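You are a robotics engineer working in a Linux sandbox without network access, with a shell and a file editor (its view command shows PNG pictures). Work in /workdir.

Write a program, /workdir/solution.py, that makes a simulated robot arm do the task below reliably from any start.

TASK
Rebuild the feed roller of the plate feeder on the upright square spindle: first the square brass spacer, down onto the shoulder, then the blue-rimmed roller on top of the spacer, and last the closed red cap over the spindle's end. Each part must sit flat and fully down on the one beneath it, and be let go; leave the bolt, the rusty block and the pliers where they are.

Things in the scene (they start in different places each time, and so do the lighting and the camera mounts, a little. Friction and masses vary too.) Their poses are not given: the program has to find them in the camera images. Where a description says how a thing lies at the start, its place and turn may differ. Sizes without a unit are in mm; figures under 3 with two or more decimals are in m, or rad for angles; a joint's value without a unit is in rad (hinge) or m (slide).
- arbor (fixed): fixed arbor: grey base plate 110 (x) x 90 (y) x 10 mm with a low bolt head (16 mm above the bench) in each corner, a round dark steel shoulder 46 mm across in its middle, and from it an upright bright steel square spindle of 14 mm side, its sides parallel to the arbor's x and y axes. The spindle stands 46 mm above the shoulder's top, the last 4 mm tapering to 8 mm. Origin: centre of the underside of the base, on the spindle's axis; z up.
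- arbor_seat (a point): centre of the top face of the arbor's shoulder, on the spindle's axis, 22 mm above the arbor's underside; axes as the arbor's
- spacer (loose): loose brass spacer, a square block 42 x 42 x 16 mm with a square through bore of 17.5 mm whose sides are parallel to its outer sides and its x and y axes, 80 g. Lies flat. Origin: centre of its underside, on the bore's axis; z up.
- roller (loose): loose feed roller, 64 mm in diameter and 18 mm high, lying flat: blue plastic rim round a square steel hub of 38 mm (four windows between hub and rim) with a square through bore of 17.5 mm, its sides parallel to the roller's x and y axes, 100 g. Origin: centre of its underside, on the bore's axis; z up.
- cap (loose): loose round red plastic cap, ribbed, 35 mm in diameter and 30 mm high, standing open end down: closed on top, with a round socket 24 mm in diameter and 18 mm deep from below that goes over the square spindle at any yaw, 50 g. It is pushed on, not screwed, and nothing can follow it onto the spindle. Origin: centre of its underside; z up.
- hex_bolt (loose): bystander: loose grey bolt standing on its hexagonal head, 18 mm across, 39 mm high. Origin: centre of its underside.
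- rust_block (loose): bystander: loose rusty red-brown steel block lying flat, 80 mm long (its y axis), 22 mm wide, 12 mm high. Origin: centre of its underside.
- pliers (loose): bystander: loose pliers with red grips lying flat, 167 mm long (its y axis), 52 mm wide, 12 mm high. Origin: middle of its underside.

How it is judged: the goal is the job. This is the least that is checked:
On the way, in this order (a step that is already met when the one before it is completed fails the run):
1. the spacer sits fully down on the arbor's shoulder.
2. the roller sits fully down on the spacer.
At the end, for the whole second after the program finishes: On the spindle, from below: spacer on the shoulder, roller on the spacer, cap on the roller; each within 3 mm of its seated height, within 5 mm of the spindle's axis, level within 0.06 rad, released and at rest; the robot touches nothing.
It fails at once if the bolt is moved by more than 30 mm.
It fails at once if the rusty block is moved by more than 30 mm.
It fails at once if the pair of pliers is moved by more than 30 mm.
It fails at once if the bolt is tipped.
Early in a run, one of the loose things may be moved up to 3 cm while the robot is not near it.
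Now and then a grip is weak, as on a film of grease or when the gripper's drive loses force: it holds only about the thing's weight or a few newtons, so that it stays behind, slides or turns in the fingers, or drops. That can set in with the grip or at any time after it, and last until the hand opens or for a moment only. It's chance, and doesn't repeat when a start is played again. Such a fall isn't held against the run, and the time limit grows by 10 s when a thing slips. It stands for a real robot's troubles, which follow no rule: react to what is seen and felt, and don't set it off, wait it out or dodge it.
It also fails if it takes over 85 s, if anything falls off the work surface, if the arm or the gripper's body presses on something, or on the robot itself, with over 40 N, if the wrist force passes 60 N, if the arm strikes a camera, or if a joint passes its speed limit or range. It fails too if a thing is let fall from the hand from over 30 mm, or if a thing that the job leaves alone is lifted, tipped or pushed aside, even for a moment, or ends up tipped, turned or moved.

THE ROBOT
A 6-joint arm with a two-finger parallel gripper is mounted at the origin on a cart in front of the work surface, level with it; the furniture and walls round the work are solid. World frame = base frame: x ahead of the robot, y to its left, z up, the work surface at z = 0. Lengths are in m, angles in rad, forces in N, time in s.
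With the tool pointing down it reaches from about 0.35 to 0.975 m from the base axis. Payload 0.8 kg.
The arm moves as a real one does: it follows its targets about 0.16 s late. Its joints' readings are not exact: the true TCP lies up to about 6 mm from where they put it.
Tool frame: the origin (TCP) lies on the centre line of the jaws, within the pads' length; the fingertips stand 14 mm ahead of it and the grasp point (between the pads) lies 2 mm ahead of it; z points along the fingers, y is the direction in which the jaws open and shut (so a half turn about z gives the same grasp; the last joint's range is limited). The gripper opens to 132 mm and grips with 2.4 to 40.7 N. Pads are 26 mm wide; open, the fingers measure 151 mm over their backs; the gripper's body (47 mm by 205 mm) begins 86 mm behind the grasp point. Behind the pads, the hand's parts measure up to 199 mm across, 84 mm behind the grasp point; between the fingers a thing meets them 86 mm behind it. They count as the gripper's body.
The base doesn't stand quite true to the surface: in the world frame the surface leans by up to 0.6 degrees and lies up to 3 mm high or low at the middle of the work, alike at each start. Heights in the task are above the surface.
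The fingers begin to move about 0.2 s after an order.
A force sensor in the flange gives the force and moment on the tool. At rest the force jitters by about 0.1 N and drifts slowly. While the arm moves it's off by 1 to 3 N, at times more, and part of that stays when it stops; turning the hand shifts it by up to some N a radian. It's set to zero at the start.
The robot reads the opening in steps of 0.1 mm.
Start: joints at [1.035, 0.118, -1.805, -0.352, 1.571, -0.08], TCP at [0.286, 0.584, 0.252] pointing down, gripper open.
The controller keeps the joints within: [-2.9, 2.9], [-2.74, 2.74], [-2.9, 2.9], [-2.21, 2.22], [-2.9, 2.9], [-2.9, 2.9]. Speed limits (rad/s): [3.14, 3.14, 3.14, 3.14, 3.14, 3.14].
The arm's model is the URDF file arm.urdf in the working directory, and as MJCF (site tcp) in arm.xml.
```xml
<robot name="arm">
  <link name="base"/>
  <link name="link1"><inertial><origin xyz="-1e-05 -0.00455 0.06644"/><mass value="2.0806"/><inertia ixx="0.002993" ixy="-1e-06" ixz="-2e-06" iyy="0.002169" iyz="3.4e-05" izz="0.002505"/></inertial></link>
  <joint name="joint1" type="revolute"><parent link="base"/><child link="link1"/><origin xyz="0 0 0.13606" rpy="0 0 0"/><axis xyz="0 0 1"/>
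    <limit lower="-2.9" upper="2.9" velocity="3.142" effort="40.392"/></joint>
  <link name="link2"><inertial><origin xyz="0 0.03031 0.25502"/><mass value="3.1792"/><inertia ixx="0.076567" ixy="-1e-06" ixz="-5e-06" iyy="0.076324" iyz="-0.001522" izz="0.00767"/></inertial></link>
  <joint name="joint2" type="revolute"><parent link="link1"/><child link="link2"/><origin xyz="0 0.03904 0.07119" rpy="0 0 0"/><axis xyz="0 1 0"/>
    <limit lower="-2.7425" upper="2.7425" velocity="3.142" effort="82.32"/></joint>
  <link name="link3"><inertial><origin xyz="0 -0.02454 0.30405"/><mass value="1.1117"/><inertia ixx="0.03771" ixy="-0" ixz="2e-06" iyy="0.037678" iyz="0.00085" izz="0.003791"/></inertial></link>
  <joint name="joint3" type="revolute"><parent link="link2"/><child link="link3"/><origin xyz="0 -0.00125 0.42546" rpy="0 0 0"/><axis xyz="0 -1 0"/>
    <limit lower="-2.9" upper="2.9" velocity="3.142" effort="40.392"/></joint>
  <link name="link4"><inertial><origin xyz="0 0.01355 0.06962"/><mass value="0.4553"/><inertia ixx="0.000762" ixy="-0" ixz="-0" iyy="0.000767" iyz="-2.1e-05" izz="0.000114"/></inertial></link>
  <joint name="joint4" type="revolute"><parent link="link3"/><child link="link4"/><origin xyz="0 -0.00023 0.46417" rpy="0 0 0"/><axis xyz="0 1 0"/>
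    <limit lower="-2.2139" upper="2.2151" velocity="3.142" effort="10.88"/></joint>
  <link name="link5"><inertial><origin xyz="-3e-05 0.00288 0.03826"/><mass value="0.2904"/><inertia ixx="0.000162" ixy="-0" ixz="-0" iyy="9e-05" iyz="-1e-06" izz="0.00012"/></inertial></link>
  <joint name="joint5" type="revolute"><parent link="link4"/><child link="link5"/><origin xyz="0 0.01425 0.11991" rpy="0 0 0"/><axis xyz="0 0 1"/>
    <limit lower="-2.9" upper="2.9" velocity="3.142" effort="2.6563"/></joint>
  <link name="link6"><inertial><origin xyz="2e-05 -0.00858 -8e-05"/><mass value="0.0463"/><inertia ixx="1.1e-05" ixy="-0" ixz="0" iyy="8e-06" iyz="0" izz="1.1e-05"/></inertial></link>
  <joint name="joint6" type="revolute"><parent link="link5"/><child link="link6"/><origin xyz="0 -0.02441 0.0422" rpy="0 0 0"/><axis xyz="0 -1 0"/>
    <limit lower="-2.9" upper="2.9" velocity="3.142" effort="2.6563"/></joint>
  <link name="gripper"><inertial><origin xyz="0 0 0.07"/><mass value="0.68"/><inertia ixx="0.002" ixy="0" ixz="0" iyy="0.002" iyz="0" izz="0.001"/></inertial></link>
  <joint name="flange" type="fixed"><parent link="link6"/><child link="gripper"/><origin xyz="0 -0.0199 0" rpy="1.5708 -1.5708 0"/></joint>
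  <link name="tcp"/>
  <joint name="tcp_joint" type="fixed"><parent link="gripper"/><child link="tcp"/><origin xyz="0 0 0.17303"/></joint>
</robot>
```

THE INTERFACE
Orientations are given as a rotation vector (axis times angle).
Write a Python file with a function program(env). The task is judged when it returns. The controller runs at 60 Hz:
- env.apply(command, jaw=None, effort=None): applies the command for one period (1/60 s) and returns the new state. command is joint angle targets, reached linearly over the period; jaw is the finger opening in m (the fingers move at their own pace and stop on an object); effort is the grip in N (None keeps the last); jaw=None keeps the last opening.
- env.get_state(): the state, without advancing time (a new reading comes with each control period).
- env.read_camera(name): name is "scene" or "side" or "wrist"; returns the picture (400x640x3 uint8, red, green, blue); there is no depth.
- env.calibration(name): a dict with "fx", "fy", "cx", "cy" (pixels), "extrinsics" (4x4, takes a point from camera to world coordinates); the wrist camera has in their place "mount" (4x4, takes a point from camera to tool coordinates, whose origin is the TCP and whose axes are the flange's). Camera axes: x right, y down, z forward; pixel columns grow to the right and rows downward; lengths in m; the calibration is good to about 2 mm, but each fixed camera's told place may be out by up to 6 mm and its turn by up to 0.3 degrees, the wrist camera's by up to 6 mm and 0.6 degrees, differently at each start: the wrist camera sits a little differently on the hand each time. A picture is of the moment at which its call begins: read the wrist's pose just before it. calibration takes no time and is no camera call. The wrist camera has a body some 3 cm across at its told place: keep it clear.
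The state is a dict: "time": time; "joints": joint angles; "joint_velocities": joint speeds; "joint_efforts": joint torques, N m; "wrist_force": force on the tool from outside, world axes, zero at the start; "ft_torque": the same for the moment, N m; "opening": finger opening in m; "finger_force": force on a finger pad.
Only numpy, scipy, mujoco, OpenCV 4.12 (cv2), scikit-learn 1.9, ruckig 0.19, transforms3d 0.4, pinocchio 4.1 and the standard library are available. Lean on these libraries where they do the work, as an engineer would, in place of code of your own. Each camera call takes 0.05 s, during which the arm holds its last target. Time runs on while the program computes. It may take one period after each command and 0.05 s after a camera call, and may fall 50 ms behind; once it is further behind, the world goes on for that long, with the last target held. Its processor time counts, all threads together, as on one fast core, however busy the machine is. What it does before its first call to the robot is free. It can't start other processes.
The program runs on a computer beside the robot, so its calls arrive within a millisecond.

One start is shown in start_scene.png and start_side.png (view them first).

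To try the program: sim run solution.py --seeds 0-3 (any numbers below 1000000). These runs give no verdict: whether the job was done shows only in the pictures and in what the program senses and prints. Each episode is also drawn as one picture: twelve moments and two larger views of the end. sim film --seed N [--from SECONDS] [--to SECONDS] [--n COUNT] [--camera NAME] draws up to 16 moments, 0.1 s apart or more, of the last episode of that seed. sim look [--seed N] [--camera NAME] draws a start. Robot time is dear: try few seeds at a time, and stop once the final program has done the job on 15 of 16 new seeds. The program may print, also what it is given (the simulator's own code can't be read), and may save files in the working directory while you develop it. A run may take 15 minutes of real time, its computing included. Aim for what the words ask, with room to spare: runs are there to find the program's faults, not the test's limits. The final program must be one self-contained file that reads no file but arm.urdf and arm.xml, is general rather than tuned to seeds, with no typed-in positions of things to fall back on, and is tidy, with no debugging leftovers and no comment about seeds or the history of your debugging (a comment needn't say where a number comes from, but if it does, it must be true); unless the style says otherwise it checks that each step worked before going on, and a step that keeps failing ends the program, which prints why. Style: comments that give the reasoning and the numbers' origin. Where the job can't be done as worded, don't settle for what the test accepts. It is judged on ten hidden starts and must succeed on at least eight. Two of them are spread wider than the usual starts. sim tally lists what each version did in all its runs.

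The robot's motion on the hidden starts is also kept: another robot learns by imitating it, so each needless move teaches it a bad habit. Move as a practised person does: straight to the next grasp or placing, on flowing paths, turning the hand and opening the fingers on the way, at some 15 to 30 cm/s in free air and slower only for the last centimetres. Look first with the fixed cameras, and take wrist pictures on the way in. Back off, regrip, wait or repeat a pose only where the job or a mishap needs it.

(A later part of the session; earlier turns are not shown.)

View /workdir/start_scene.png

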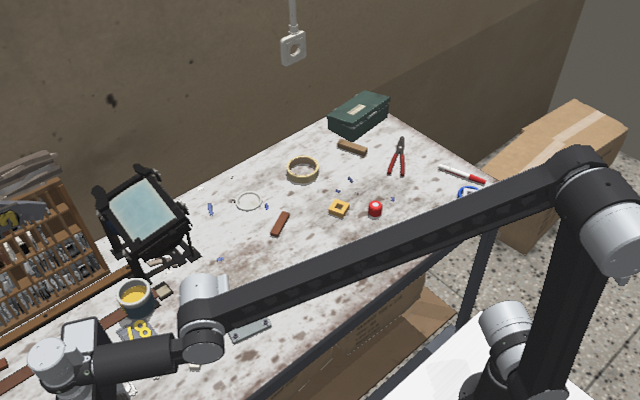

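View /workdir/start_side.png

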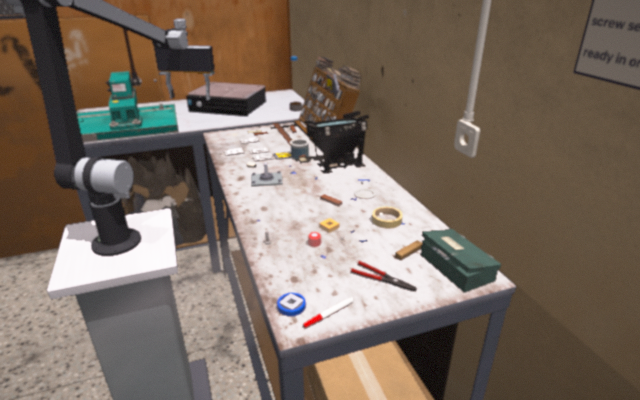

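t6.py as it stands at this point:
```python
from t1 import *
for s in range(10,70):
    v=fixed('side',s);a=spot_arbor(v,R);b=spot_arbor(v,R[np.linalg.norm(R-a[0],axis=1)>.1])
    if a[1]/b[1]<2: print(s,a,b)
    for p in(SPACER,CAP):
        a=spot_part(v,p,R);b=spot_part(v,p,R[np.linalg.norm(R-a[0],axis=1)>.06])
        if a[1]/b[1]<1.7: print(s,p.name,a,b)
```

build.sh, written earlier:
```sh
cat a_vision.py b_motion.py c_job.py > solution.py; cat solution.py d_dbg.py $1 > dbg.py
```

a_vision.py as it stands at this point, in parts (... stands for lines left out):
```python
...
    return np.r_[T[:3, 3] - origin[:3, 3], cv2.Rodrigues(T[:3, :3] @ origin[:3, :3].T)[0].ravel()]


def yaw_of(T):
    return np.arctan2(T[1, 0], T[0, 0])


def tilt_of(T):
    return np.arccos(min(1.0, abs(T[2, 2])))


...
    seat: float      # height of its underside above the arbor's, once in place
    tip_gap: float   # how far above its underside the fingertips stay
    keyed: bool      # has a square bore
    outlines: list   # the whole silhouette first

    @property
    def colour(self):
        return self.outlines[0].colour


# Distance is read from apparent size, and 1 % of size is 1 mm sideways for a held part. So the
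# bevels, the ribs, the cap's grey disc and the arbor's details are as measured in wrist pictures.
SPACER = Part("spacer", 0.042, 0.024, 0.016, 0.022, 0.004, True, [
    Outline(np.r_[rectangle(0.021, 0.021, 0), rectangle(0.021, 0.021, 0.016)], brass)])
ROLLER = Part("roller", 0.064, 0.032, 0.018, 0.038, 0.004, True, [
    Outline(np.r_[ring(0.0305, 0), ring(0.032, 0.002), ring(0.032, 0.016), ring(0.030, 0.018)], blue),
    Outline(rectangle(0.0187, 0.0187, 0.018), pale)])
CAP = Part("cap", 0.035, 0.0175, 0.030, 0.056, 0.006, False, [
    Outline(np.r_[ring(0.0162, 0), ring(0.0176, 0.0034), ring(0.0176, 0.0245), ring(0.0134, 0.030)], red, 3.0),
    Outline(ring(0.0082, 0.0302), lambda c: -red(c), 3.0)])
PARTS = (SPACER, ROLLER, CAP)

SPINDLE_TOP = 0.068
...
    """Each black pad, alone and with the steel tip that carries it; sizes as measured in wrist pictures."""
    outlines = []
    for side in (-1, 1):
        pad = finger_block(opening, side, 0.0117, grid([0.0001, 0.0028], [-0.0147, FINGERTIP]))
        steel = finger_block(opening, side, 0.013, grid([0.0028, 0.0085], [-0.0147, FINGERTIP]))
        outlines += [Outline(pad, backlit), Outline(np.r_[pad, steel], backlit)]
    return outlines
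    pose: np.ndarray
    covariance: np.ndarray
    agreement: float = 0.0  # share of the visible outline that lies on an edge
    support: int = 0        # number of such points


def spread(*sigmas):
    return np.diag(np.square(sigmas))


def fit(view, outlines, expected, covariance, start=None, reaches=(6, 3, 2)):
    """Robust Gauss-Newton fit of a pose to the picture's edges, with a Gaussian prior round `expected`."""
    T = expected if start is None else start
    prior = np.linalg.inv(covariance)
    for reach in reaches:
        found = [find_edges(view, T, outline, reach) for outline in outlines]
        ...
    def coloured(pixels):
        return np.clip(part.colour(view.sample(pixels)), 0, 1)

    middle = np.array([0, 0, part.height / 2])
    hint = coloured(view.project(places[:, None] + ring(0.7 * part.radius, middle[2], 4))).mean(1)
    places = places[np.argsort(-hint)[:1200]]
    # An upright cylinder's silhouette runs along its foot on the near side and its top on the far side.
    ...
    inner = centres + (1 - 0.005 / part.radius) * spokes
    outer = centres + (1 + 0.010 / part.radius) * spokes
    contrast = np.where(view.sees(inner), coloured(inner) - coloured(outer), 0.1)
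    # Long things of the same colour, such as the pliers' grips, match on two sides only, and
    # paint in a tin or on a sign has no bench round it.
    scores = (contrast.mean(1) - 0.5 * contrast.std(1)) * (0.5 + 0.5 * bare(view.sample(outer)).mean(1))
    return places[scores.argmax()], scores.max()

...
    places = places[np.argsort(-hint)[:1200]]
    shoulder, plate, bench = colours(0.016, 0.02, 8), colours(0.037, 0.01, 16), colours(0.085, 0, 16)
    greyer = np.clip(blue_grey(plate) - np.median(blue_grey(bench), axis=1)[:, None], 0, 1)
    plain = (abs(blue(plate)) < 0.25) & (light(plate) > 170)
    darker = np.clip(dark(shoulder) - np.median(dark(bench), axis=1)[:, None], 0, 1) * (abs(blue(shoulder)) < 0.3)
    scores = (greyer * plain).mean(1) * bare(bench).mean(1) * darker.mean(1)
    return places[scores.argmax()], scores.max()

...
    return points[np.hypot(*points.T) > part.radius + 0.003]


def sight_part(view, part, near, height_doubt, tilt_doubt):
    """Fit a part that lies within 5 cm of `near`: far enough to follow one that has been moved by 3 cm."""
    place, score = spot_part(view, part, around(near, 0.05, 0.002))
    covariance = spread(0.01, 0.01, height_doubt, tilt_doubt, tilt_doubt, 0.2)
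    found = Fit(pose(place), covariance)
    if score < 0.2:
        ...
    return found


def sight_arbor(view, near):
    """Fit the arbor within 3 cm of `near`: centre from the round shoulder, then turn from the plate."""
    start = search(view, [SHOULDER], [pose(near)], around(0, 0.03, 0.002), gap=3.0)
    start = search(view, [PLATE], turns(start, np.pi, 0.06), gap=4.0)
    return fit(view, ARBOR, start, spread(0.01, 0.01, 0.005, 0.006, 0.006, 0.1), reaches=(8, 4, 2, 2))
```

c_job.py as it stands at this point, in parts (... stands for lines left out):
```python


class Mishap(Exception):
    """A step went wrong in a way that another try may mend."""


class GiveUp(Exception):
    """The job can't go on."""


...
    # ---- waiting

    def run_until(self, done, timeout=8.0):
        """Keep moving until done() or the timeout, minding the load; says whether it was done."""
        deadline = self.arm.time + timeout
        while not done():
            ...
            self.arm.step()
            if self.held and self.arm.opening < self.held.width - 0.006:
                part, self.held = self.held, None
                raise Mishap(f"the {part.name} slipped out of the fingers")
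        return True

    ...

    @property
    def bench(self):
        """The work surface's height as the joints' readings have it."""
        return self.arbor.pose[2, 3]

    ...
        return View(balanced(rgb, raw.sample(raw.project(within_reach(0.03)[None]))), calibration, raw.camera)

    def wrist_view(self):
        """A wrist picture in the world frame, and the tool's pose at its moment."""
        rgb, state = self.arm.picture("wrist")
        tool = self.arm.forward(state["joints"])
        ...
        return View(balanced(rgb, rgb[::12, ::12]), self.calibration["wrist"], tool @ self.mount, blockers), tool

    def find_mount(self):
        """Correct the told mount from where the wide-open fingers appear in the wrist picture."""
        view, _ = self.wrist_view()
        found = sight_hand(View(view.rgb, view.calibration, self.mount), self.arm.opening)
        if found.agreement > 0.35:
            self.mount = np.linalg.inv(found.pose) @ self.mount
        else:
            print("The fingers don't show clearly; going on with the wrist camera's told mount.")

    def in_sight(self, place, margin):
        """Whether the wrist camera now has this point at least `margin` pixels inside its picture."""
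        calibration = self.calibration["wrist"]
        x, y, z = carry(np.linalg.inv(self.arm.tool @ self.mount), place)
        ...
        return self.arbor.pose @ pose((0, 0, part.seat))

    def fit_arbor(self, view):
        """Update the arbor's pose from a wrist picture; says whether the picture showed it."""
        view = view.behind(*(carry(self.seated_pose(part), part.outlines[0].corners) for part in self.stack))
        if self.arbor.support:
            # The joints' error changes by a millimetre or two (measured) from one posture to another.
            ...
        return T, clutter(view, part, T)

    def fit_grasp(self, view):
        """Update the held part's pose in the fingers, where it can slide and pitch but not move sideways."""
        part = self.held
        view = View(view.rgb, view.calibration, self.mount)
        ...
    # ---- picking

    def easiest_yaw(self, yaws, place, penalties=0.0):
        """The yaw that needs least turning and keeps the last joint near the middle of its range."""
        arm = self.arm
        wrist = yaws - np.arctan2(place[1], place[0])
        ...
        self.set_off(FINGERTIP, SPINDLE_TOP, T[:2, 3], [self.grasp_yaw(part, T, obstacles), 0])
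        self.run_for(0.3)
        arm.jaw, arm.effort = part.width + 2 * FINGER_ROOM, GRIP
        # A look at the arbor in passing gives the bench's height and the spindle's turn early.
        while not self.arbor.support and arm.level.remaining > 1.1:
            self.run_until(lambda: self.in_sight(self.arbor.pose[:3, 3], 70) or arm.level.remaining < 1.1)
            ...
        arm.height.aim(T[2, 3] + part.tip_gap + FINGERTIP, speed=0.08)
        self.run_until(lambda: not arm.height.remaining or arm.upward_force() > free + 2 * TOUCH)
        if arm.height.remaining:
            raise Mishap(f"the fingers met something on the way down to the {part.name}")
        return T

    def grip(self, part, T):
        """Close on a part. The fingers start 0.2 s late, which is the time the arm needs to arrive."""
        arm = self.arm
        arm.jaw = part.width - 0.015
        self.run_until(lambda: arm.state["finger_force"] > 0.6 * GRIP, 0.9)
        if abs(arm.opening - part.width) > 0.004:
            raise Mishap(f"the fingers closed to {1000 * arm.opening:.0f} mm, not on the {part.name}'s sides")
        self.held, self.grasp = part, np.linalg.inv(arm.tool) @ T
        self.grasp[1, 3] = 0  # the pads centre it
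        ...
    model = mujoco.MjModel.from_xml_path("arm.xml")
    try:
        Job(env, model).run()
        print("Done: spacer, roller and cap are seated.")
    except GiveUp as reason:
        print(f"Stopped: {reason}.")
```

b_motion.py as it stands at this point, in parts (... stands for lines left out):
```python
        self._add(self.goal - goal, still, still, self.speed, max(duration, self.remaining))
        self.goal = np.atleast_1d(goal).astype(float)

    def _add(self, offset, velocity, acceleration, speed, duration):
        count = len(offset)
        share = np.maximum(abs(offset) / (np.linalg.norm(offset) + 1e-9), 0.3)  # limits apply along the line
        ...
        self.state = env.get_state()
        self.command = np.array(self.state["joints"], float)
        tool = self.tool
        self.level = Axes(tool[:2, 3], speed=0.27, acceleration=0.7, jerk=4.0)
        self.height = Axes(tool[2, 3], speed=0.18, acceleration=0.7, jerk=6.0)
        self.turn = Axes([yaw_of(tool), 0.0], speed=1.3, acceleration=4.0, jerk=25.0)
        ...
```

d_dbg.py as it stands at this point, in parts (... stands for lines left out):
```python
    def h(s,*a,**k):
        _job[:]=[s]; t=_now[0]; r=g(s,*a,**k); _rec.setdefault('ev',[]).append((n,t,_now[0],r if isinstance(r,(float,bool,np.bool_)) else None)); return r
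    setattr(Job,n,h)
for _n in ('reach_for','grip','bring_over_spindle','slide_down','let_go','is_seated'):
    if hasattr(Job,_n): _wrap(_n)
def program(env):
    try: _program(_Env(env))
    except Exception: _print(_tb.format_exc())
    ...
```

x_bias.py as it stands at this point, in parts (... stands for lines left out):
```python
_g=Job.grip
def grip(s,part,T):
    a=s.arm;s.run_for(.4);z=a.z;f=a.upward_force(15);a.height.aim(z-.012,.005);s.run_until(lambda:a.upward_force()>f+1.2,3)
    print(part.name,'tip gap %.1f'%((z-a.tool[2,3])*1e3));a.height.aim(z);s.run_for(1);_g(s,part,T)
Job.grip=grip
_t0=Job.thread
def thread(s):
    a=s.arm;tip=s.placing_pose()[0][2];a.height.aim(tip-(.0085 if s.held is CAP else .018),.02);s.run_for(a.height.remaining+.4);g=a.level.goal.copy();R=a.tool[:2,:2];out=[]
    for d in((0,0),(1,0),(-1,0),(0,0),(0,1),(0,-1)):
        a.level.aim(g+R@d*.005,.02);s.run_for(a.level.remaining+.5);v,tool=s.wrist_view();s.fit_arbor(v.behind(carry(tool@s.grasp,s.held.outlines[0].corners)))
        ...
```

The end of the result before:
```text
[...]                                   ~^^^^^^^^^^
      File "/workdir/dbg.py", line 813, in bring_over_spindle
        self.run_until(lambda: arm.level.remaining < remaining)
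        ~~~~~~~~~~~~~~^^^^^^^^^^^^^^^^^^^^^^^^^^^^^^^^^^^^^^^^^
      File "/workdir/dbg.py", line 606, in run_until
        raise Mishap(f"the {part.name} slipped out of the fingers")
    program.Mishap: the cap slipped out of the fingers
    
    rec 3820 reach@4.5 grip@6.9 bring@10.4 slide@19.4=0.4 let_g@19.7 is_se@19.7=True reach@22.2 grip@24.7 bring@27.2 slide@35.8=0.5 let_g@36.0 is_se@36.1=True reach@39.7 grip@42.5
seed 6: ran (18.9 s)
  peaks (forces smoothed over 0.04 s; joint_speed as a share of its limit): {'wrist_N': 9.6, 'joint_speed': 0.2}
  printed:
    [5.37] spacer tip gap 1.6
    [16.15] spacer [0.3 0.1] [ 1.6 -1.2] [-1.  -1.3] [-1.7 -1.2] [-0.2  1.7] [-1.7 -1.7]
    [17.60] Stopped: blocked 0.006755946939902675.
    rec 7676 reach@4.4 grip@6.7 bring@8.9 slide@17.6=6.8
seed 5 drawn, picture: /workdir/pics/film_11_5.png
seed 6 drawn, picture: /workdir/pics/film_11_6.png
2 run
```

```bash
cd /workdir; python show.py 3820 l 42.3 44; python show.py 7676 l 16.1 17.7 | awk 'NR%2'; sim film --seed 5 --from 42.4 --to 44.4 --n 8 --camera wrist
```

View /workdir/pics/part_5_0.png

```text
42.32 [ 459.1 -361.3   19.5] [ 458.6 -361.    19.1] [ 2.9 -1.6 -0.6] [-13.1 -16.4 -10. ] 53.0 0.0
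42.37 [ 459.1 -361.3   19.5] [ 458.6 -361.    19.1] [ 2.7 -1.8 -0.4] [-13.6 -15.7 -10.4] 53.0 0.0
42.42 [ 459.1 -361.3   19.5] [ 458.6 -361.1   19.1] [ 2.8 -1.8 -0.3] [-13.3 -16.4  -9.9] 53.0 0.0
42.47 [ 459.1 -361.3   19.5] [ 458.6 -361.1   19.1] [ 2.8 -1.7 -0.7] [-13.8 -15.5  -9.6] 48.5 0.0
42.52 [ 459.1 -361.3   19.5] [ 458.6 -361.    19.1] [ 2.7 -1.8 -0.5] [-13.  -16.   -9.7] 40.3 0.0
42.57 [ 459.1 -361.3   19.5] [ 458.5 -361.1   19.1] [ 2.8 -1.9 -0.8] [-13.4 -15.4 -10.2] 34.0 30.0
42.62 [ 459.1 -361.3   19.8] [ 458.5 -361.1   19.1] [ 2.8 -1.5 -0.5] [-13.2 -15.4  -9. ] 34.0 30.0
42.67 [ 459.1 -361.3   21.1] [ 458.5 -361.1   19.1] [ 2.9 -1.8 -0.7] [-13.8 -15.9  -9.3] 34.0 30.0
42.72 [ 459.1 -361.3   24. ] [ 458.4 -361.    19.2] [ 3.1 -1.6 -1. ] [-12.7 -15.1  -9.8] 34.0 22.5
42.77 [ 459.1 -361.3   28.7] [ 458.1 -360.7   19.7] [ 2.8 -1.7 -1.6] [-12.9 -16.1 -10.6] 34.7 3.9
42.82 [ 459.1 -361.3   35.1] [ 458.  -360.5   21.4] [ 2.7 -1.4 -1.5] [-11.2 -16.   -9.7] 34.8 2.2
42.87 [ 459.1 -361.3   43.1] [ 457.6 -360.4   24.5] [ 2.7 -1.7 -2. ] [-16.9 -17.4  -8.7] 34.8 2.1
42.92 [ 459.1 -361.3   51.9] [ 457.  -360.    28.8] [ 3.4 -1.9 -1. ] [-16.  -19.8 -11.4] 34.8 2.0
42.97 [ 459.1 -361.3   60.9] [ 456.2 -359.5   34.3] [ 2.6 -0.9 -1.2] [-13.9 -14.8 -10. ] 34.8 2.0
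43.02 [ 459.1 -361.    69.9] [ 455.3 -359.1   40.9] [ 3.1 -0.9 -0.6] [-10.2 -12.7 -10. ] 33.0 0.4
16.12 [513.3 107.7  65.8] [516.3 105.9  68.1] [ 0.4  0.  -1.1] [ -0.5 -30.4  -2.5] 41.7 30.0
16.27 [513.5 107.7  65.8] [516.3 105.9  68.1] [ 1.8  0.2 -1.4] [  3.6 -53.3  -0.9] 41.7 30.0
16.37 [515.7 107.3  65.8] [516.3 105.8  68.1] [ 1.4  0.2 -0.5] [  3.  -52.5  -1.4] 41.7 30.0
16.47 [518.  107.   65.8] [516.3 105.6  67.9] [ 2.1  0.5 -0.7] [  7.  -57.4  -1.3] 41.7 30.0
16.57 [518.3 106.9  65.8] [516.3 105.6  67.5] [ 2.7  0.8 -0.4] [ 15.3 -66.8  -0.7] 41.7 30.0
16.67 [518.3 106.9  65.8] [516.3 105.7  66.5] [ 2.4  0.5 -0.3] [ 10.6 -65.3  -1.1] 41.7 30.0
16.77 [518.3 106.9  65.8] [516.4 105.8  65.6] [ 1.8 -0.2 -0.9] [  3.  -55.7  -1.5] 41.7 30.0
16.87 [518.3 106.9  65.8] [516.4 105.8  65. ] [ 1.  -0.  -0.2] [  0.5 -45.5  -2.2] 41.7 30.0
16.97 [518.3 106.9  65.8] [516.4 105.9  64.5] [ 0.4  0.1 -0.7] [ -0.2 -36.7  -2.1] 41.7 30.0
17.07 [518.3 106.9  64.2] [516.4 105.9  64.3] [ 0.4 -0.1 -0.6] [ -1.8 -27.1  -2.2] 41.7 30.0
17.17 [518.3 106.9  58.2] [516.5 105.9  63.1] [-0.6  0.4 -0.6] [ -1.8 -14.6  -2.4] 41.7 30.0
17.27 [518.3 106.9  51.2] [516.6 106.1  59. ] [-2.   0.3 -0.9] [-3.5  7.3 -2.5] 41.7 30.0
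17.37 [518.3 106.9  44.3] [518.7 107.1  54.6] [-2.   0.1 -0.7] [-3.6  4.5 -2.4] 41.7 30.0
17.47 [518.3 106.9  40.5] [520.2 107.6  49.2] [-1.3 -0.2 -1.7] [-3.8  7.2 -1.7] 41.7 30.0
17.57 [518.3 106.9  41.6] [520.3 108.3  44.5] [-2.2 -0.2  0.9] [-4.5 26.9 -2.8] 41.7 30.0
picture: /workdir/pics/part_1_5.png
```

```text
The path /workdir/pics/part_5_0.png does not exist. Please provide a valid path.
```

```bash
cd /workdir; export OMP_NUM_THREADS=1 OPENBLAS_NUM_THREADS=1; python - <<'E'
s=open('a_vision.py').read()
s=s.replace("[-0.0147, FINGERTIP]","[-0.0165, 0.0122]")
s=s.replace('''        return self.outlines[0].colour
''','''        return self.outlines[0].colour

    @property
    def corners(self):
        return self.outlines[0].corners

    @property
    def middle(self):
        return np.array([0, 0, self.height / 2])

    def tipped(self, T, turn):
        """The pose T turned about the part's middle; the rotation vector is in the outer axes."""
        return shifted(T @ pose(self.middle), np.r_[0, 0, 0, turn]) @ pose(-self.middle)
''')
s=s.replace("    outlines: list   # the whole silhouette first","    outlines: list   # the whole silhouette, then what shows on the top face")
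s=s.replace("part.outlines[0].corners","part.corners")
s=s.replace('''    middle = np.array([0, 0, part.height / 2])
    hint''','''    middle = part.middle
    hint''')
s=s.replace("plain = (abs(blue(plate)) < 0.25) & (light(plate) > 170)","plain = (abs(blue(plate)) < 0.25) * np.clip(light(plate) / 100 - 1.7, 0, 1)")
s=s.replace("bare(bench).mean(1) * darker.mean(1)","bare(bench).mean(1) ** 2 * (0.3 + 0.7 * darker.mean(1))")
s=s.replace("* (0.5 + 0.5 * bare(view.sample(outer)).mean(1))","* (0.3 + 0.7 * bench.mean(1))").replace("    # Long things of","    bench = bare(view.sample(centres + (1 + 0.022 / part.radius) * spokes))\n    # Long things of")
s=s.replace('''def sight_part(view, part, near, height_doubt, tilt_doubt):
    """Fit a part that lies within''','''def sight_part(view, part, near):
    """Fit a part that lies flat within''').replace("height_doubt, tilt_doubt, tilt_doubt","0.003, 0.01, 0.01")
s=s.replace("within 3 cm of `near`: centre","within 4 cm of `near`: centre").replace("around(0, 0.03, 0.002), gap=3.0","around(0, 0.04, 0.002), gap=3.0")
s=s.replace('''    support: int = 0        # number of such points
''','''    support: int = 0        # number of such points

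    @property
    def good(self):
        return self.agreement > 0.6 and self.support >= 25

    @property
    def merit(self):
        """Points that agree, less twice those that don't."""
        return self.support * (3 - 2 / self.agreement) if self.support else -np.inf
''')
s=s.replace('''def sight_arbor(''','''def best_fit(view, part, guesses, offsets, covariance):
    """Fit a part from the likeliest of some rough poses. Its top face counts only where it shows."""
    fits = []
    for face_on in (True, False):
        poses = [T for T in guesses if (T[:3, 2] @ unit(view.camera[:3, 3] - T[:3, 3]) > 0.2) == face_on]
        if poses:
            outlines = part.outlines if face_on else part.outlines[:1]
            start = search(view, outlines, poses, offsets, gap=2.5)
            fits.append(fit(view, outlines, start, covariance, reaches=(8, 5, 3, 2)))
    return max(fits, key=lambda found: found.merit)


def sight_fallen(view, part, place):
    """Fit a part that has come to rest near `place` in any way: flat, leaning, on its side or on its head."""
    spins = turns(pose(place), QUARTER, 0.2) if part.keyed else [pose(place)]
    ways = [(spins, 0.02, 8),
            ([part.tipped(T, axis) for T in spins for tilt in (0.25, 0.5, 0.8) for axis in ring(tilt, 0, 8)], 0.3, 0),
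            ([part.tipped(pose(place + [0, 0, (part.width - part.height) / 2], (0, 0, a)),
                          QUARTER * np.array([np.cos(a), np.sin(a), 0])) for a in span(np.pi, 0.2)], 0.1, 4)]
    if part is CAP:
        ways.append(([part.tipped(pose(place), (np.pi, 0, 0))], 0.05, 4))
    # It may lie on something, which brings it nearer along the line of sight.
    nearer = np.outer([0, 0.012], unit(view.camera[:3, 3] - place))
    offsets = (around(0, 0.009, 0.003)[:, None] + nearer).reshape(-1, 3)
    fits = [(best_fit(view, part, guesses, offsets, spread(0.01, 0.01, 0.01, tilt, tilt, 0.2)), bonus)
            for guesses, tilt, bonus in ways]
    # A silhouette fits two mirrored tilts alike, so the poses in which a thing rests by itself get a bonus.
    return max(fits, key=lambda entry: entry[0].merit + entry[1])[0]


def sight_arbor(''')
s=s.replace('''def yaw_of(T):''','''def unit(vector):
    return vector / np.linalg.norm(vector)


def yaw_of(T):''')
s=s.replace("np.arccos(min(1.0, abs(T[2, 2])))","np.arccos(np.clip(T[2, 2], -1, 1))")
open('a_vision.py','w').write(s)
s=open('b_motion.py').read()
s=s.replace("speed=0.27","speed=0.26")
s=s.replace('''    def _add(self''','''    def halt(self):
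        position, velocity, _ = self.state()
        braking = np.linalg.norm(velocity) / self.acceleration + self.acceleration / self.jerk
        if braking < self.remaining:
            self.aim(position + velocity * braking / 2)

    def _add(self''')
open('b_motion.py','w').write(s)
E
cat > c_job.py <<'E'


# ---------------------------------------------------------------- the job

GRIP = 30.0                  # N: thirty times the heaviest part's weight
FINGER_ROOM = 0.009          # between each open pad and the part
BOLT_TOP = 0.039             # the tallest loose thing
CLEAR = SPINDLE_TOP + 0.022  # the lowest point of hand and load travels at this height
TOUCH = 4.0                  # N: above the 1 to 3 N by which the force reading is off in motion
OVERLOAD = 30.0              # N: half of what the wrist may bear
MOST_PITCH = 0.5             # keeps wrist, gripper body and camera higher than the loose things
TRIES = 5
# Where to try the bore, in tool x and y. Steps are shorter than its 3.5 mm of play; x comes first
# because the pads centre a part in y.
FEELERS = 0.0025 * np.array([(1, 0), (-1, 0), (0, 1), (0, -1), (2, 0), (-2, 0)])


class Mishap(Exception):
    """A step went wrong in a way that another try may mend."""


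class GiveUp(Exception):
    """The job can't go on."""


class Job:
    def __init__(self, env, model):
        self.arm = Arm(env, model)
        self.calibration = {name: env.calibration(name) for name in ("scene", "side", "wrist")}
        self.mount = self.calibration["wrist"]["mount"]
        self.first_side = self.side = None  # the side camera's first and latest views
        self.side_shift = np.zeros(3)       # from a place by the wrist camera to the same by the side camera
        self.arbor = None       # Fit; its support is 0 until the wrist camera has seen it
        self.stack = []         # the parts in place
        self.held = None        # the part in the fingers
        self.as_gripped = None  # its pose in the tool frame, as expected from the pick
        self.grasp = None       # the same, as last seen
        self.home = None        # place and yaw of the present part's first pick: a spot known to be free

    def run_until(self, done, timeout=8.0):
        """Keep moving until done() or the timeout, minding the load; says whether it was done."""
        arm = self.arm
        deadline = arm.time + timeout
        while not done():
            if arm.time >= deadline:
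                return False
            before = abs(arm.upward_force())
            arm.step()
            if self.held and arm.opening < self.held.width - 0.012:
                part, self.held = self.held, None
                raise Mishap(f"the {part.name} slipped out of the fingers")
            if before <= OVERLOAD < abs(arm.upward_force()):
                arm.height.aim(arm.tool[2, 3])
                raise Mishap("the hand is caught on something")
        return True

    def run_for(self, seconds):
        self.run_until(lambda: False, seconds)

    def come_to_rest(self):
        self.run_for(max(axes.remaining for axes in (self.arm.level, self.arm.height, self.arm.turn)) + LAG)

    # ---- looking

    @property
    def bench(self):
        """The work surface's height as the joints' readings have it."""
        return self.arbor.pose[2, 3]

    def seated_pose(self, part):
        return self.arbor.pose @ pose((0, 0, part.seat))

    def fixed_view(self, name):
        rgb, _ = self.arm.picture(name)
        calibration = self.calibration[name]
        raw = View(rgb, calibration, calibration["extrinsics"])
        return View(balanced(rgb, raw.sample(raw.project(within_reach(0.03)[None]))), calibration, raw.camera)

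    def wrist_view(self):
        """A wrist picture in the world frame, and the tool's pose at its moment."""
        rgb, state = self.arm.picture("wrist")
        tool = self.arm.forward(state["joints"])
        blockers = [carry(tool, hull) for hull in fingers(state["opening"])]
        return View(balanced(rgb, rgb[::12, ::12]), self.calibration["wrist"], tool @ self.mount, blockers), tool

    def in_sight(self, place, margin):
        """Whether the wrist camera now has this point at least `margin` pixels inside its picture."""
        calibration = self.calibration["wrist"]
        x, y, z = carry(np.linalg.inv(self.arm.tool @ self.mount), place)
        return (abs(x / z) * calibration["fx"] < calibration["cx"] - margin
                and abs(y / z) * calibration["fy"] < calibration["cy"] - margin)

    def find_mount(self):
        """Correct the told mount from where the wide-open fingers appear in the wrist picture."""
        view, _ = self.wrist_view()
        found = sight_hand(View(view.rgb, view.calibration, self.mount), self.arm.opening)
        # Only the part of a fingertip's outline that borders on the background is sure to show.
        if found.agreement > 0.35:
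            self.mount = np.linalg.inv(found.pose) @ self.mount
        else:
            print("The fingers don't show clearly; going on with the wrist camera's told mount.")

    def find_arbor(self, view):
        place, score = spot_arbor(view, within_reach(0.005))
        if score < 0.15:
            raise GiveUp("the fixed cameras don't show the arbor")
        T = search(view, [PLATE], turns(pose(place), np.pi, 0.08), around(0, 0.008, 0.004))
        self.arbor = Fit(T, spread(0.01, 0.01, 0.005, 0.006, 0.006, 0.1))

    def fit_arbor(self, view):
        """Update the arbor's pose from a wrist picture; says whether the picture showed it."""
        view = view.behind(*(carry(self.seated_pose(part), part.corners) for part in self.stack))
        if self.arbor.support:
            # The joints' error changes by some millimetres (measured) from one posture to another.
            drift = spread(0.003, 0.003, 0.002, 0.002, 0.002, 0.01)
            found = fit(view.behind(carry(self.arbor.pose, SPINDLE)), ARBOR, self.arbor.pose,
                        self.arbor.covariance + drift, reaches=(10, 5, 3, 2))
        if not self.arbor.support or not found.good:
            found = sight_arbor(view, self.arbor.pose[:3, 3])
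        if found.good and found.support >= 50:
            self.arbor = found
        return self.arbor is found

    def find_part(self, part):
        """A flat-lying part's rough pose, and the clutter round it, from the fixed cameras."""
        places = within_reach(0.005)
        view = self.side
        place, score = spot_part(view, part, places)
        if view is not self.first_side and not self.home:
            # The hand at the arbor may hide a part that showed plainly at the start.
            first_place, first_score = spot_part(self.first_side, part, places)
            if score < 0.7 * first_score and np.linalg.norm(place - first_place) > 0.04:
                view, place, score = self.first_side, first_place, first_score
        if score < 0.2:
            view = self.fixed_view("scene")
            place, score = spot_part(view, part, places)
        if score < 0.1:
            raise GiveUp(f"no camera shows the {part.name}")
        T = search(view, part.outlines, turns(pose(place), QUARTER, 0.1), around(0, 0.004, 0.002), gap=1.5)
        return T, clutter(view, part, T)

    def fit_grasp(self, view):
        """Update the held part's pose in the fingers, where it can slide and pitch but not move sideways."""
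        part = self.held
        view = View(view.rgb, view.calibration, self.mount)
        doubt = spread(0.003, 0.0007, 0.001, 0.003, 0.005, 0.5)
        found = fit(view, part.outlines, self.as_gripped, doubt, self.grasp, reaches=(8, 4, 2))
        if part is ROLLER:  # round, so the pads don't fix its turn
            start = search(view, part.outlines[1:], turns(found.pose, QUARTER, 0.06))
            found = max(found, fit(view, part.outlines, self.as_gripped, doubt, start), key=lambda f: f.merit)
        # Believe that it has slipped only if that explains the picture clearly better.
        doubt = spread(0.01, 0.0007, 0.01, 0.003, 0.3, 0.2)
        slipped = fit(view, part.outlines, found.pose, doubt, reaches=(8, 4, 2))
        if max(found.agreement, slipped.agreement) < 0.68:
            guesses = [part.tipped(self.grasp, (0, pitch, 0)) for pitch in span(0.9, 0.15)]
            slipped = best_fit(view, part, guesses, grid(span(0.012, 0.003), [0.0], span(0.015, 0.003)), doubt)
        if slipped.agreement > found.agreement + 0.1:
            found, self.as_gripped = slipped, slipped.pose
        if not found.good:
            raise Mishap(f"the {part.name} doesn't lie in the fingers as it should")
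        self.grasp = found.pose
        if abs(self.levelling_pitch()) > 0.35:
            raise Mishap(f"the {part.name} hangs askew in the fingers")

    def is_seated(self, part, T):
        """Whether a part at T is down. One caught on the taper is 4 mm or more too high, and tips by 0.25."""
        x, y, z = T[:3, 3] - self.seated_pose(part)[:3, 3]
        return np.hypot(x, y) < 0.005 and abs(z) < 0.003 and tilt_of(T) < 0.1

    # ---- picking

    def easiest_yaw(self, yaws, place, penalties=0.0):
        """The yaw that needs least turning and keeps the last joint near the middle of its range."""
        wrist = yaws - np.arctan2(place[1], place[0])
        cost = (yaws - self.arm.turn.goal[0]) ** 2 + 0.7 * wrist ** 2 + 1e6 * (abs(wrist) > 2.5)
        return yaws[np.argmin(cost + penalties)]

    def grasp_turn(self, part, T, obstacles):
        """Yaw and pitch that put the pads on a part's sides, with the fingers clear of other things."""
        leaning = tilt_of(T) > 0.15
        if leaning:  # the jaws must close along a level line
            sides = T[:3, :2].T if part is SPACER else [np.cross(T[:3, 2], [0, 0, 1])]
            jaws = min(sides, key=lambda side: abs(side[2]))
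            yaws = np.arctan2(jaws[1], jaws[0]) + QUARTER + span(2 * np.pi, np.pi)
        else:
            yaws = yaw_of(T) + span(2 * np.pi, QUARTER) if part is SPACER else span(np.pi, 0.05)
        plate = carry(self.arbor.pose, grid(span(0.055, 0.005), span(0.045, 0.005), [0.0]))
        x, y = np.r_[obstacles, (plate - T[:3, 3])[:, :2]].T
        cos, sin = np.cos(yaws)[:, None], np.sin(yaws)[:, None]
        # Up to the bolt's height an open finger is 26 mm wide and (measured) 13 mm thick.
        along = np.maximum(abs(cos * x + sin * y) - 0.013, 0)
        across = np.maximum(abs(cos * y - sin * x) - (part.width / 2 + FINGER_ROOM + 0.013), 0)
        crowding = (np.clip(1 - np.hypot(along, across) / 0.018, 0, 1) ** 2).sum(1)
        on_spindle = T[2, 3] > self.bench + BOLT_TOP
        yaw = self.easiest_yaw(yaws, T[:3, 3], 0 if on_spindle else 2 * crowding)
        lean = np.arctan2(T[:2, 2] @ [np.cos(yaw), np.sin(yaw)], T[2, 2]) if leaning else 0.0
        return np.array([yaw, np.clip(-lean, -MOST_PITCH, MOST_PITCH)])

    def grasp_place(self, part, T, turn):
        """Where the TCP goes: on the hand's axis through the part's middle."""
        back = part.tip_gap + FINGERTIP - part.height / 2
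        return carry(T, part.middle) - back * pointing_down(*turn)[:3, 2]

    def overhang(self, pitch):
        """How far fingers and load reach below the TCP."""
        points = rectangle(0.013, 0.0, FINGERTIP)
        if self.held:
            points = np.r_[points, carry(self.grasp, self.held.corners)]
        return -carry(pointing_down(0, pitch), points)[:, 2].min()

    def set_off(self, over, goal, turn):
        """Rise to travel, and start for the goal as hand and load are about to pass the height `over`."""
        arm = self.arm
        floor = self.bench + max(self.overhang(pitch) for pitch in (turn[1], arm.turn.goal[1]))
        if arm.z < floor + CLEAR:
            arm.height.aim(floor + CLEAR)
        self.run_until(lambda: arm.z > floor + over - 0.004)
        # A short trip is stretched, if need be, so that the turn ends just before it.
        arm.level.aim(goal, duration=0.8 * abs(turn - arm.turn.position).max() + 0.4)
        arm.turn.aim(turn, duration=arm.level.remaining - 0.2)
        if arm.z > floor + CLEAR:
            arm.height.aim(floor + CLEAR, duration=arm.level.remaining - 0.2)

    def sink(self, until):
        """Go on with a descent through what should be free air."""
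        arm = self.arm
        limit = arm.upward_force(15) + 2 * TOUCH
        self.run_until(lambda: arm.height.remaining <= until or arm.upward_force() > limit)
        if arm.height.remaining > until:
            arm.height.aim(arm.tool[2, 3])
            raise Mishap("the fingers met something on the way down")

    def reach_for(self, part):
        """Travel to a flat-lying part and come down round it, correcting from wrist pictures; returns its pose."""
        arm = self.arm
        T, obstacles = self.find_part(part)

        def steer():
            arm.level.nudge(T[:2, 3])
            if part is SPACER:
                arm.turn.nudge(self.grasp_turn(part, T, obstacles))

        def look():
            nonlocal T
            found = sight_part(self.wrist_view()[0], part, np.r_[T[:2, 3], self.bench])
            if found.good:
                T = found.pose
            return found.good

        self.set_off(SPINDLE_TOP, T[:2, 3], self.grasp_turn(part, T, obstacles))
        self.run_for(0.2)
        arm.jaw, arm.effort = part.width + 2 * FINGER_ROOM, GRIP
        if not self.stack:
            # A look at the arbor in passing gives the bench's height and the spindle's turn early.
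            self.run_until(lambda: self.in_sight(self.arbor.pose[:3, 3], 80) or arm.level.remaining < 1.3)
            self.fit_arbor(self.wrist_view()[0])
            # Something may have been moved since the start.
            self.run_until(lambda: arm.level.remaining < 1.1)
            self.side = self.fixed_view("side")
            T, obstacles = self.find_part(part)
            steer()
        by_side = T[:3, 3]
        self.run_until(lambda: arm.level.remaining < 0.75)
        if self.in_sight(T[:3, 3], 20) and look():
            steer()
        self.run_until(lambda: arm.level.remaining < 0.45)
        for _ in range(3):
            if look():
                break
            self.run_for(0.2)
        else:
            raise Mishap(f"the wrist camera doesn't find the {part.name}")
        steer()
        # The fingertips take 0.5 s to get down to the bolt's height; by then the hand is over the part.
        self.run_until(lambda: max(arm.level.remaining, arm.turn.remaining) < 0.35)
        arm.height.aim(T[2, 3] + part.tip_gap + FINGERTIP, speed=0.12)
        self.sink(until=0.5)
        if look():
            arm.level.nudge(T[:2, 3])
            arm.height.nudge(T[2, 3] + part.tip_gap + FINGERTIP)
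        self.home, self.side_shift = (T[:2, 3], arm.turn.goal[0]), by_side - T[:3, 3]
        self.sink(until=0.0)
        return T

    def grip(self, part, T):
        """Close on a part. The fingers start 0.2 s late, which is the time the arm needs to arrive."""
        arm = self.arm
        arm.jaw = part.width - 0.015
        firm = self.run_until(lambda: arm.state["finger_force"] > 0.6 * GRIP
                              and arm.opening < part.width + 0.004, 0.8)
        if abs(arm.opening - part.width) > 0.004:
            raise Mishap(f"the fingers closed to {1000 * arm.opening:.0f} mm, not on the {part.name}'s sides")
        if not firm:
            raise Mishap(f"the grip on the {part.name} is weak")
        self.held, self.grasp = part, np.linalg.inv(arm.tool) @ T
        # The pads centre it and stand it square between them.
        self.grasp = part.tipped(self.grasp, (-np.arcsin(self.grasp[1, 2]), 0, 0))
        self.grasp[1, 3] = 0
        self.as_gripped = self.grasp

    # ---- placing

    def levelling_pitch(self):
        """The hand's pitch at which its load is level; none for less than the pictures can tell."""
        pitch = np.arctan2(self.grasp[0, 2], -self.grasp[2, 2])
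        return pitch if abs(pitch) > 0.05 else 0.0

    def placing_pose(self, yaw):
        """The TCP's place, and the turn nearest `yaw`, that hold the load level and square on the spindle's tip."""
        pitch = self.levelling_pitch()
        if self.held.keyed:
            yaw += wrap(yaw_of(self.arbor.pose) - yaw_of(pointing_down(yaw, pitch) @ self.grasp), QUARTER)
        tip = carry(self.arbor.pose, np.array([0, 0, SPINDLE_TOP]))
        return tip - (pointing_down(yaw, pitch) @ self.grasp)[:3, 3], np.array([yaw, pitch])

    @property
    def at_tip(self):
        """The TCP's height when the load's underside is level with the spindle's tip."""
        return self.placing_pose(self.arm.turn.goal[0])[0][2]

    def take_aim(self):
        """Measure load and arbor in one picture and correct the move under way; says whether the arbor showed."""
        view, tool = self.wrist_view()
        self.fit_grasp(view)
        seen = self.fit_arbor(view.behind(carry(tool @ self.grasp, self.held.corners)))
        place, turn = self.placing_pose(self.arm.turn.goal[0])
        self.arm.level.nudge(place[:2])
        self.arm.turn.nudge(turn)
        return seen

    def lined_up(self):
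        """Within 1.1 of the 1.75 mm of play, and closing in; the bore would take 0.3 rad of twist."""
        error = difference(self.arm.tool, pose([*self.arm.level.goal, 0]) @ pointing_down(*self.arm.turn.goal))
        return np.hypot(*error[:2]) < 0.0011 and abs(error[3:]).max() < 0.03

    def bring_over_spindle(self):
        arm = self.arm
        square = self.placing_pose(0.0)[1][0]
        yaws = square + span(np.pi, QUARTER) if self.held.keyed else span(np.pi, 0.05)
        place, turn = self.placing_pose(self.easiest_yaw(yaws, self.arbor.pose[:3, 3]))
        off_spindle = np.linalg.norm(arm.level.goal - place[:2]) < 0.06
        self.set_off(SPINDLE_TOP + 0.008 if off_spindle else BOLT_TOP, place[:2], turn)
        for remaining in (0.65, 0.2):
            self.run_until(lambda: arm.level.remaining < remaining)
            self.take_aim()
        # Joint friction leaves the hand some millimetres off for half a second (measured); sink meanwhile.
        arm.height.aim(self.at_tip + 0.002, speed=0.035)
        self.run_until(lambda: arm.height.remaining < 0.35)
        if not any(self.take_aim() for _ in range(3)):
            raise Mishap("the wrist camera doesn't find the arbor")

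    def slide_down(self):
        """Lower the held part until it is stopped; says whether it got over the taper."""
        arm, at_tip = self.arm, self.at_tip
        at_seat = at_tip - SPINDLE_TOP + self.held.seat
        threaded = max(at_tip - TAPER - 0.008, at_seat + 0.003)
        self.run_until(self.lined_up, 1.5)
        free = min(arm.upward_force(15), arm.upward_force(60))

        def stopped():
            z = arm.tool[2, 3]  # on the spindle it may rub; at the seat the hand is slow and the reading calm
            return arm.upward_force() - free > TOUCH * (1 if z > threaded else 2 if z > at_seat + 0.003 else 0.5)

        # Slowly over the taper, briskly along the spindle, slowly onto the seat.
        for speed, until in ((0.03, at_tip - 0.008), (0.07, at_seat + 0.010), (0.02, at_seat - 0.0029)):
            if arm.z > until and not stopped():
                arm.height.aim(at_seat - 0.003, speed)
                self.run_until(lambda: arm.z <= until or stopped())
        self.run_until(stopped, 2 * LAG)
        arm.height.aim(arm.tool[2, 3])
        return arm.tool[2, 3] < threaded

    def thread(self):
        """Put the held part down the spindle. The taper is stepped and doesn't guide, so feel for the bore."""
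        arm = self.arm
        aimed, feelers = arm.level.goal, list(FEELERS)
        for _ in range(len(FEELERS) + 1):
            if self.slide_down():
                return
            print(f"The {self.held.name} has caught on the spindle's end.")
            arm.height.aim(max(self.at_tip, arm.tool[2, 3]) + 0.003)
            self.come_to_rest()
            self.take_aim()
            # A fresh picture that tells of a shift is a better guide than a blind step.
            unchanged, aimed = np.linalg.norm(arm.level.goal - aimed) < 0.0015, arm.level.goal
            if unchanged and feelers:
                arm.level.nudge(aimed + arm.tool[:2, :2] @ feelers.pop(0))
        raise Mishap(f"the {self.held.name} won't go onto the spindle")

    def let_go(self):
        arm, part = self.arm, self.held
        self.held, arm.jaw = None, part.width + 2 * FINGER_ROOM
        self.side = self.fixed_view("side")  # for the next pick, while the fingers get going
        if not self.run_until(lambda: arm.opening > part.width + 0.003, 2.0):
            raise GiveUp("the fingers don't open")

    def withdraw(self, part):
        """Start upwards, and check on the way that the part has stayed down."""
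        top = max(SPINDLE_TOP, part.seat + part.height)
        self.arm.height.aim(self.bench + top + CLEAR - SPINDLE_TOP + FINGERTIP)
        self.run_for(0.1)
        view, _ = self.wrist_view()
        self.fit_arbor(view.behind(carry(self.seated_pose(part), 1.1 * part.corners)))
        found = best_fit(View(view.rgb, view.calibration, view.camera), part, [self.seated_pose(part)],
                         around(0, 0.003, 0.001), spread(0.003, 0.003, 0.003, 0.03, 0.03, 0.2))
        if not (found.good and self.is_seated(part, found.pose)):
            raise Mishap(f"the {part.name} doesn't look seated")

    # ---- after a mishap

    def set_down(self):
        """Put the load back where it was found, as near level as the hand can pitch, and let it settle.

        Picking and setting down at opposite pitches turns a part by 57 degrees. That takes one
        that lay on its side past its balance, and it tips the rest of the way by itself.
        """
        arm = self.arm
        place, yaw = self.home
        pitch = np.clip(self.levelling_pitch(), -MOST_PITCH, MOST_PITCH)
        middle = carry(pointing_down(yaw, pitch) @ self.grasp, self.held.middle)
        self.set_off(SPINDLE_TOP + 0.008, place - middle[:2], np.array([yaw, pitch]))
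        self.run_until(lambda: max(arm.level.remaining, arm.turn.remaining) < 0.2)
        limit = arm.upward_force(15) + TOUCH
        down = self.bench + self.overhang(pitch)
        for speed, until in ((0.1, down + 0.025), (0.03, down - 0.0059)):
            if arm.upward_force() < limit:
                arm.height.aim(down - 0.006, speed)
                self.run_until(lambda: arm.z <= until or arm.upward_force() >= limit)
        self.run_until(lambda: arm.upward_force() >= limit, LAG)
        arm.height.aim(arm.tool[2, 3])
        self.let_go()

    def stand_back(self, part):
        """Stop, empty the hand, and raise it enough to see the bench and to level the wrist."""
        arm = self.arm
        arm.level.halt()
        arm.turn.halt()
        if self.held:
            self.set_down()
        arm.jaw = part.width + 2 * FINGER_ROOM
        if not self.run_until(lambda: arm.state["finger_force"] < 0.1, 2.0):
            raise GiveUp("the fingers don't open")
        near_spindle = np.linalg.norm(arm.level.goal - self.arbor.pose[:2, 3]) < 0.08
        arm.height.aim(max(arm.z, self.bench + FINGERTIP + (CLEAR if near_spindle else BOLT_TOP + 0.012)))
        self.run_until(lambda: arm.height.remaining < 0.1)
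        arm.turn.aim([arm.turn.goal[0], 0.0])
        self.run_until(lambda: arm.opening > arm.jaw - 0.002, 1.0)
        self.come_to_rest()

    def spot_fallen(self, part, view):
        """Where a lost part shows in a wrist picture, on the bench or up the spindle; None if it doesn't."""
        below = np.r_[self.arm.level.goal, self.bench]
        place, score = spot_part(view, part, around(below, 0.18, 0.004))
        if score < 0.08:
            return None
        fits = [sight_fallen(view, part, place)]
        if np.linalg.norm(place - self.arbor.pose[:3, 3]) < 0.07:
            for height in (part.seat, SPINDLE_TOP - TAPER - 0.006):
                place, _ = spot_part(view, part, around(self.arbor.pose[:3, 3] + [0, 0, height], 0.016, 0.002))
                fits.append(sight_fallen(view, part, place))
        return max(fits, key=lambda found: found.merit)

    def find_again(self, part):
        """The pose of a part that went astray, once it lies still in plain view between the fingers."""
        arm, last = self.arm, None
        for _ in range(2 * TRIES):
            found = self.spot_fallen(part, self.wrist_view()[0])
            if found is None:
                self.side = self.fixed_view("side")
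                middle = self.find_part(part)[0][:3, 3]
            else:
                middle = carry(found.pose, part.middle)
            if np.linalg.norm(middle[:2] - arm.level.goal) > 0.015:
                self.set_off(SPINDLE_TOP, middle[:2], arm.turn.goal)
                self.come_to_rest()
            elif found and found.good and last is not None and np.linalg.norm(middle - last) < 0.004:
                T = found.pose
                # Spacer and roller are alike on both faces.
                return part.tipped(T, np.pi * T[:3, 0]) if part.keyed and T[2, 2] < 0 else T
            last = middle
        raise GiveUp(f"the {part.name} is lost")

    def reach_again(self, part, T):
        """Come down, with care, round a part that may lean or lie on its side."""
        arm = self.arm
        obstacles = clutter(self.fixed_view("side"), part, shifted(T, np.r_[self.side_shift, 0, 0, 0]))
        turn = self.grasp_turn(part, T, obstacles)
        place = self.grasp_place(part, T, turn)
        self.home = self.home or (place[:2], turn[0])
        arm.level.aim(place[:2])
        arm.turn.aim(turn)
        self.run_until(lambda: max(arm.level.remaining, arm.turn.remaining) < 0.1)
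        arm.height.aim(max(place[2], self.bench + self.overhang(turn[1]) + 0.002), speed=0.06)
        self.sink(until=0.0)

    # ---- the whole

    def put_on(self, part):
        astray = False
        for _ in range(TRIES):
            try:
                if astray:
                    self.stand_back(part)
                    T = self.find_again(part)
                    if self.is_seated(part, T):
                        return
                    if not self.arbor.support:
                        self.find_arbor(self.fixed_view("scene"))
                    self.reach_again(part, T)
                else:
                    T = self.reach_for(part)
                self.grip(part, T)
                if abs(self.levelling_pitch()) > 0.35:
                    raise Mishap(f"the {part.name} has fallen over and must be stood up")
                self.bring_over_spindle()
                self.thread()
                self.let_go()
                self.withdraw(part)
                return
            except Mishap as mishap:
                print(f"Mishap: {mishap}.")
                astray = True
        raise GiveUp(f"the {part.name} is not on after {TRIES} tries")

    def run(self):
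        self.first_side = self.side = self.fixed_view("side")  # at the start the arm blocks the scene camera
        self.find_arbor(self.side)
        self.find_mount()
        for part in PARTS:
            self.home = None
            self.put_on(part)
            self.stack.append(part)
        self.come_to_rest()


def program(env):
    model = mujoco.MjModel.from_xml_path("arm.xml")
    try:
        Job(env, model).run()
        print("Done: spacer, roller and cap are seated.")
    except GiveUp as reason:
        print(f"Stopped: {reason}.")
E
python - <<'E'
s=open('/workdir/d_dbg.py').read()
s=s.replace("'let_go','is_seated')","'let_go','is_seated','find_again','set_down')")
s=s.replace("def program(env):","""_is=Job.is_seated
def _seated(s,part,T):
    print(part.name,'vs seat',np.round((T[:3,3]-s.seated_pose(part)[:3,3])*1e3,1),'tilt %.3f'%tilt_of(T)); return _is(s,part,T)
Job.is_seated=_seated
def program(env):""")
open('/workdir/d_dbg.py','w').write(s)
s=open('/workdir/x_bias.py').read()
s=s.replace("    a=s.arm;s.run_for(.4)","    if part is ROLLER: return _g(s,part,T)\n    a=s.arm;s.run_for(.4)").replace("    a=s.arm;tip=s.placing_pose()[0][2];","    if s.held is not CAP: return _t0(s)\n    s.run_until(s.lined_up,1);a=s.arm;tip=s.at_tip;")
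open('/workdir/x_bias.py','w').write(s)
E
python t6.py; sh build.sh x_bias.py; sim run dbg.py --seeds 7-8
```

```text
25281
14 spacer (array([ 0.525, -0.1  ,  0.   ]), np.float32(0.67511475)) (array([0.59, 0.43, 0.  ]), np.float32(0.43962163))
15 cap (array([ 0.57, -0.33,  0.  ]), np.float32(0.6680041)) (array([ 0.605, -0.415,  0.   ]), np.float32(0.42480808))
23 cap (array([ 0.605, -0.23 ,  0.   ]), np.float32(0.5876971)) (array([ 0.565, -0.36 ,  0.   ]), np.float32(0.37198332))
31 (array([0.46, 0.11, 0.  ]), np.float32(0.44562808)) (array([0.695, 0.21 , 0.   ]), np.float32(0.274593))
32 spacer (array([ 0.61 , -0.235,  0.   ]), np.float32(0.6346832)) (array([0.595, 0.43 , 0.   ]), np.float32(0.4040491))
34 spacer (array([ 0.605, -0.04 ,  0.   ]), np.float32(0.6287325)) (array([0.595, 0.43 , 0.   ]), np.float32(0.40464494))
37 spacer (array([ 0.6  , -0.155,  0.   ]), np.float32(0.6494949)) (array([0.595, 0.43 , 0.   ]), np.float32(0.4047572))
41 spacer (array([ 0.505, -0.245,  0.   ]), np.float32(0.6380095)) (array([0.59, 0.43, 0.  ]), np.float32(0.37817243))
46 spacer (array([ 0.435, -0.155,  0.   ]), np.float32(0.73168856)) (array([0.59, 0.43, 0.  ]), np.float32(0.43637276))
49 spacer (array([ 0.635, -0.235,  0.   ]), np.float32(0.5491886)) (array([0.595, 0.43 , 0.   ]), np.float32(0.36208755))
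61 spacer (array([0.46 , 0.095, 0.   ]), np.float32(0.6262725)) (array([0.595, 0.43 , 0.   ]), np.float32(0.41167995))
66 cap (array([ 0.46, -0.09,  0.  ]), np.float32(0.5380898)) (array([ 0.66 , -0.365,  0.   ]), np.float32(0.33813867))
67 cap (array([ 0.4  , -0.145,  0.   ]), np.float32(0.565616)) (array([ 0.6 , -0.33,  0.  ]), np.float32(0.3384765))
seed 7: ran (39.27 s)
  peaks (forces smoothed over 0.04 s; joint_speed as a share of its limit): {'wrist_N': 8.42, 'joint_speed': 0.25}
  printed:
    [6.35] spacer tip gap 3.6
    [13.32] spacer vs seat [2.5 0.7 1.2] tilt 0.022
    [20.27] roller vs seat [1.6 0.5 1.3] tilt 0.007
    [25.07] cap tip gap 7.6
    [35.52] cap [0.2 0.2] [3.1 0.2] [-1.5  0.2] [-1.2  1. ] [-0.8  1.6] [ 0.8 -2.2]
    [37.30] cap vs seat [3.1 1.1 2.4] tilt 0.005
    [37.97] Done: spacer, roller and cap are seated.
    rec 5698 reach@5.0 grip@7.7 bring@11.1 slide@12.9=True let_g@13.2 is_se@13.3=True reach@15.7 grip@16.1 bring@18.2 slide@19.8=True let_g@20.1 is_se@20.3=True reach@22.9 grip@26.4 bring@28.6 slide@36.9=True let_g@37.1 is_se@37.3=True
seed 8: ran (39.83 s)
  peaks (forces smoothed over 0.04 s; joint_speed as a share of its limit): {'wrist_N': 8.6, 'joint_speed': 0.18}
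  printed:
    [5.62] spacer tip gap 2.9
    [11.67] spacer vs seat [1.9 0.6 0.9] tilt 0.020
    [21.35] roller vs seat [1.9 0.7 0.7] tilt 0.017
    [25.63] cap tip gap 6.5
    [36.00] cap [ 0.2 -0.2] [3.  0.1] [-2.6  0.1] [-2.1  0. ] [0.3 2.1] [-0.2 -1.5]
    [37.88] cap vs seat [2.6 1.1 2. ] tilt 0.006
    [38.53] Done: spacer, roller and cap are seated.
    rec 3822 reach@4.3 grip@7.0 bring@9.4 slide@11.3=True let_g@11.5 is_se@11.7=True reach@15.4 grip@15.8 bring@19.3 slide@20.9=True let_g@21.2 is_se@21.4=True reach@23.7 grip@27.0 bring@29.0 slide@37.5=True let_g@37.7 is_se@37.9=True
seed 7 drawn, picture: /workdir/pics/film_13_7.png
seed 8 drawn, picture: /workdir/pics/film_13_8.png
2 run
```

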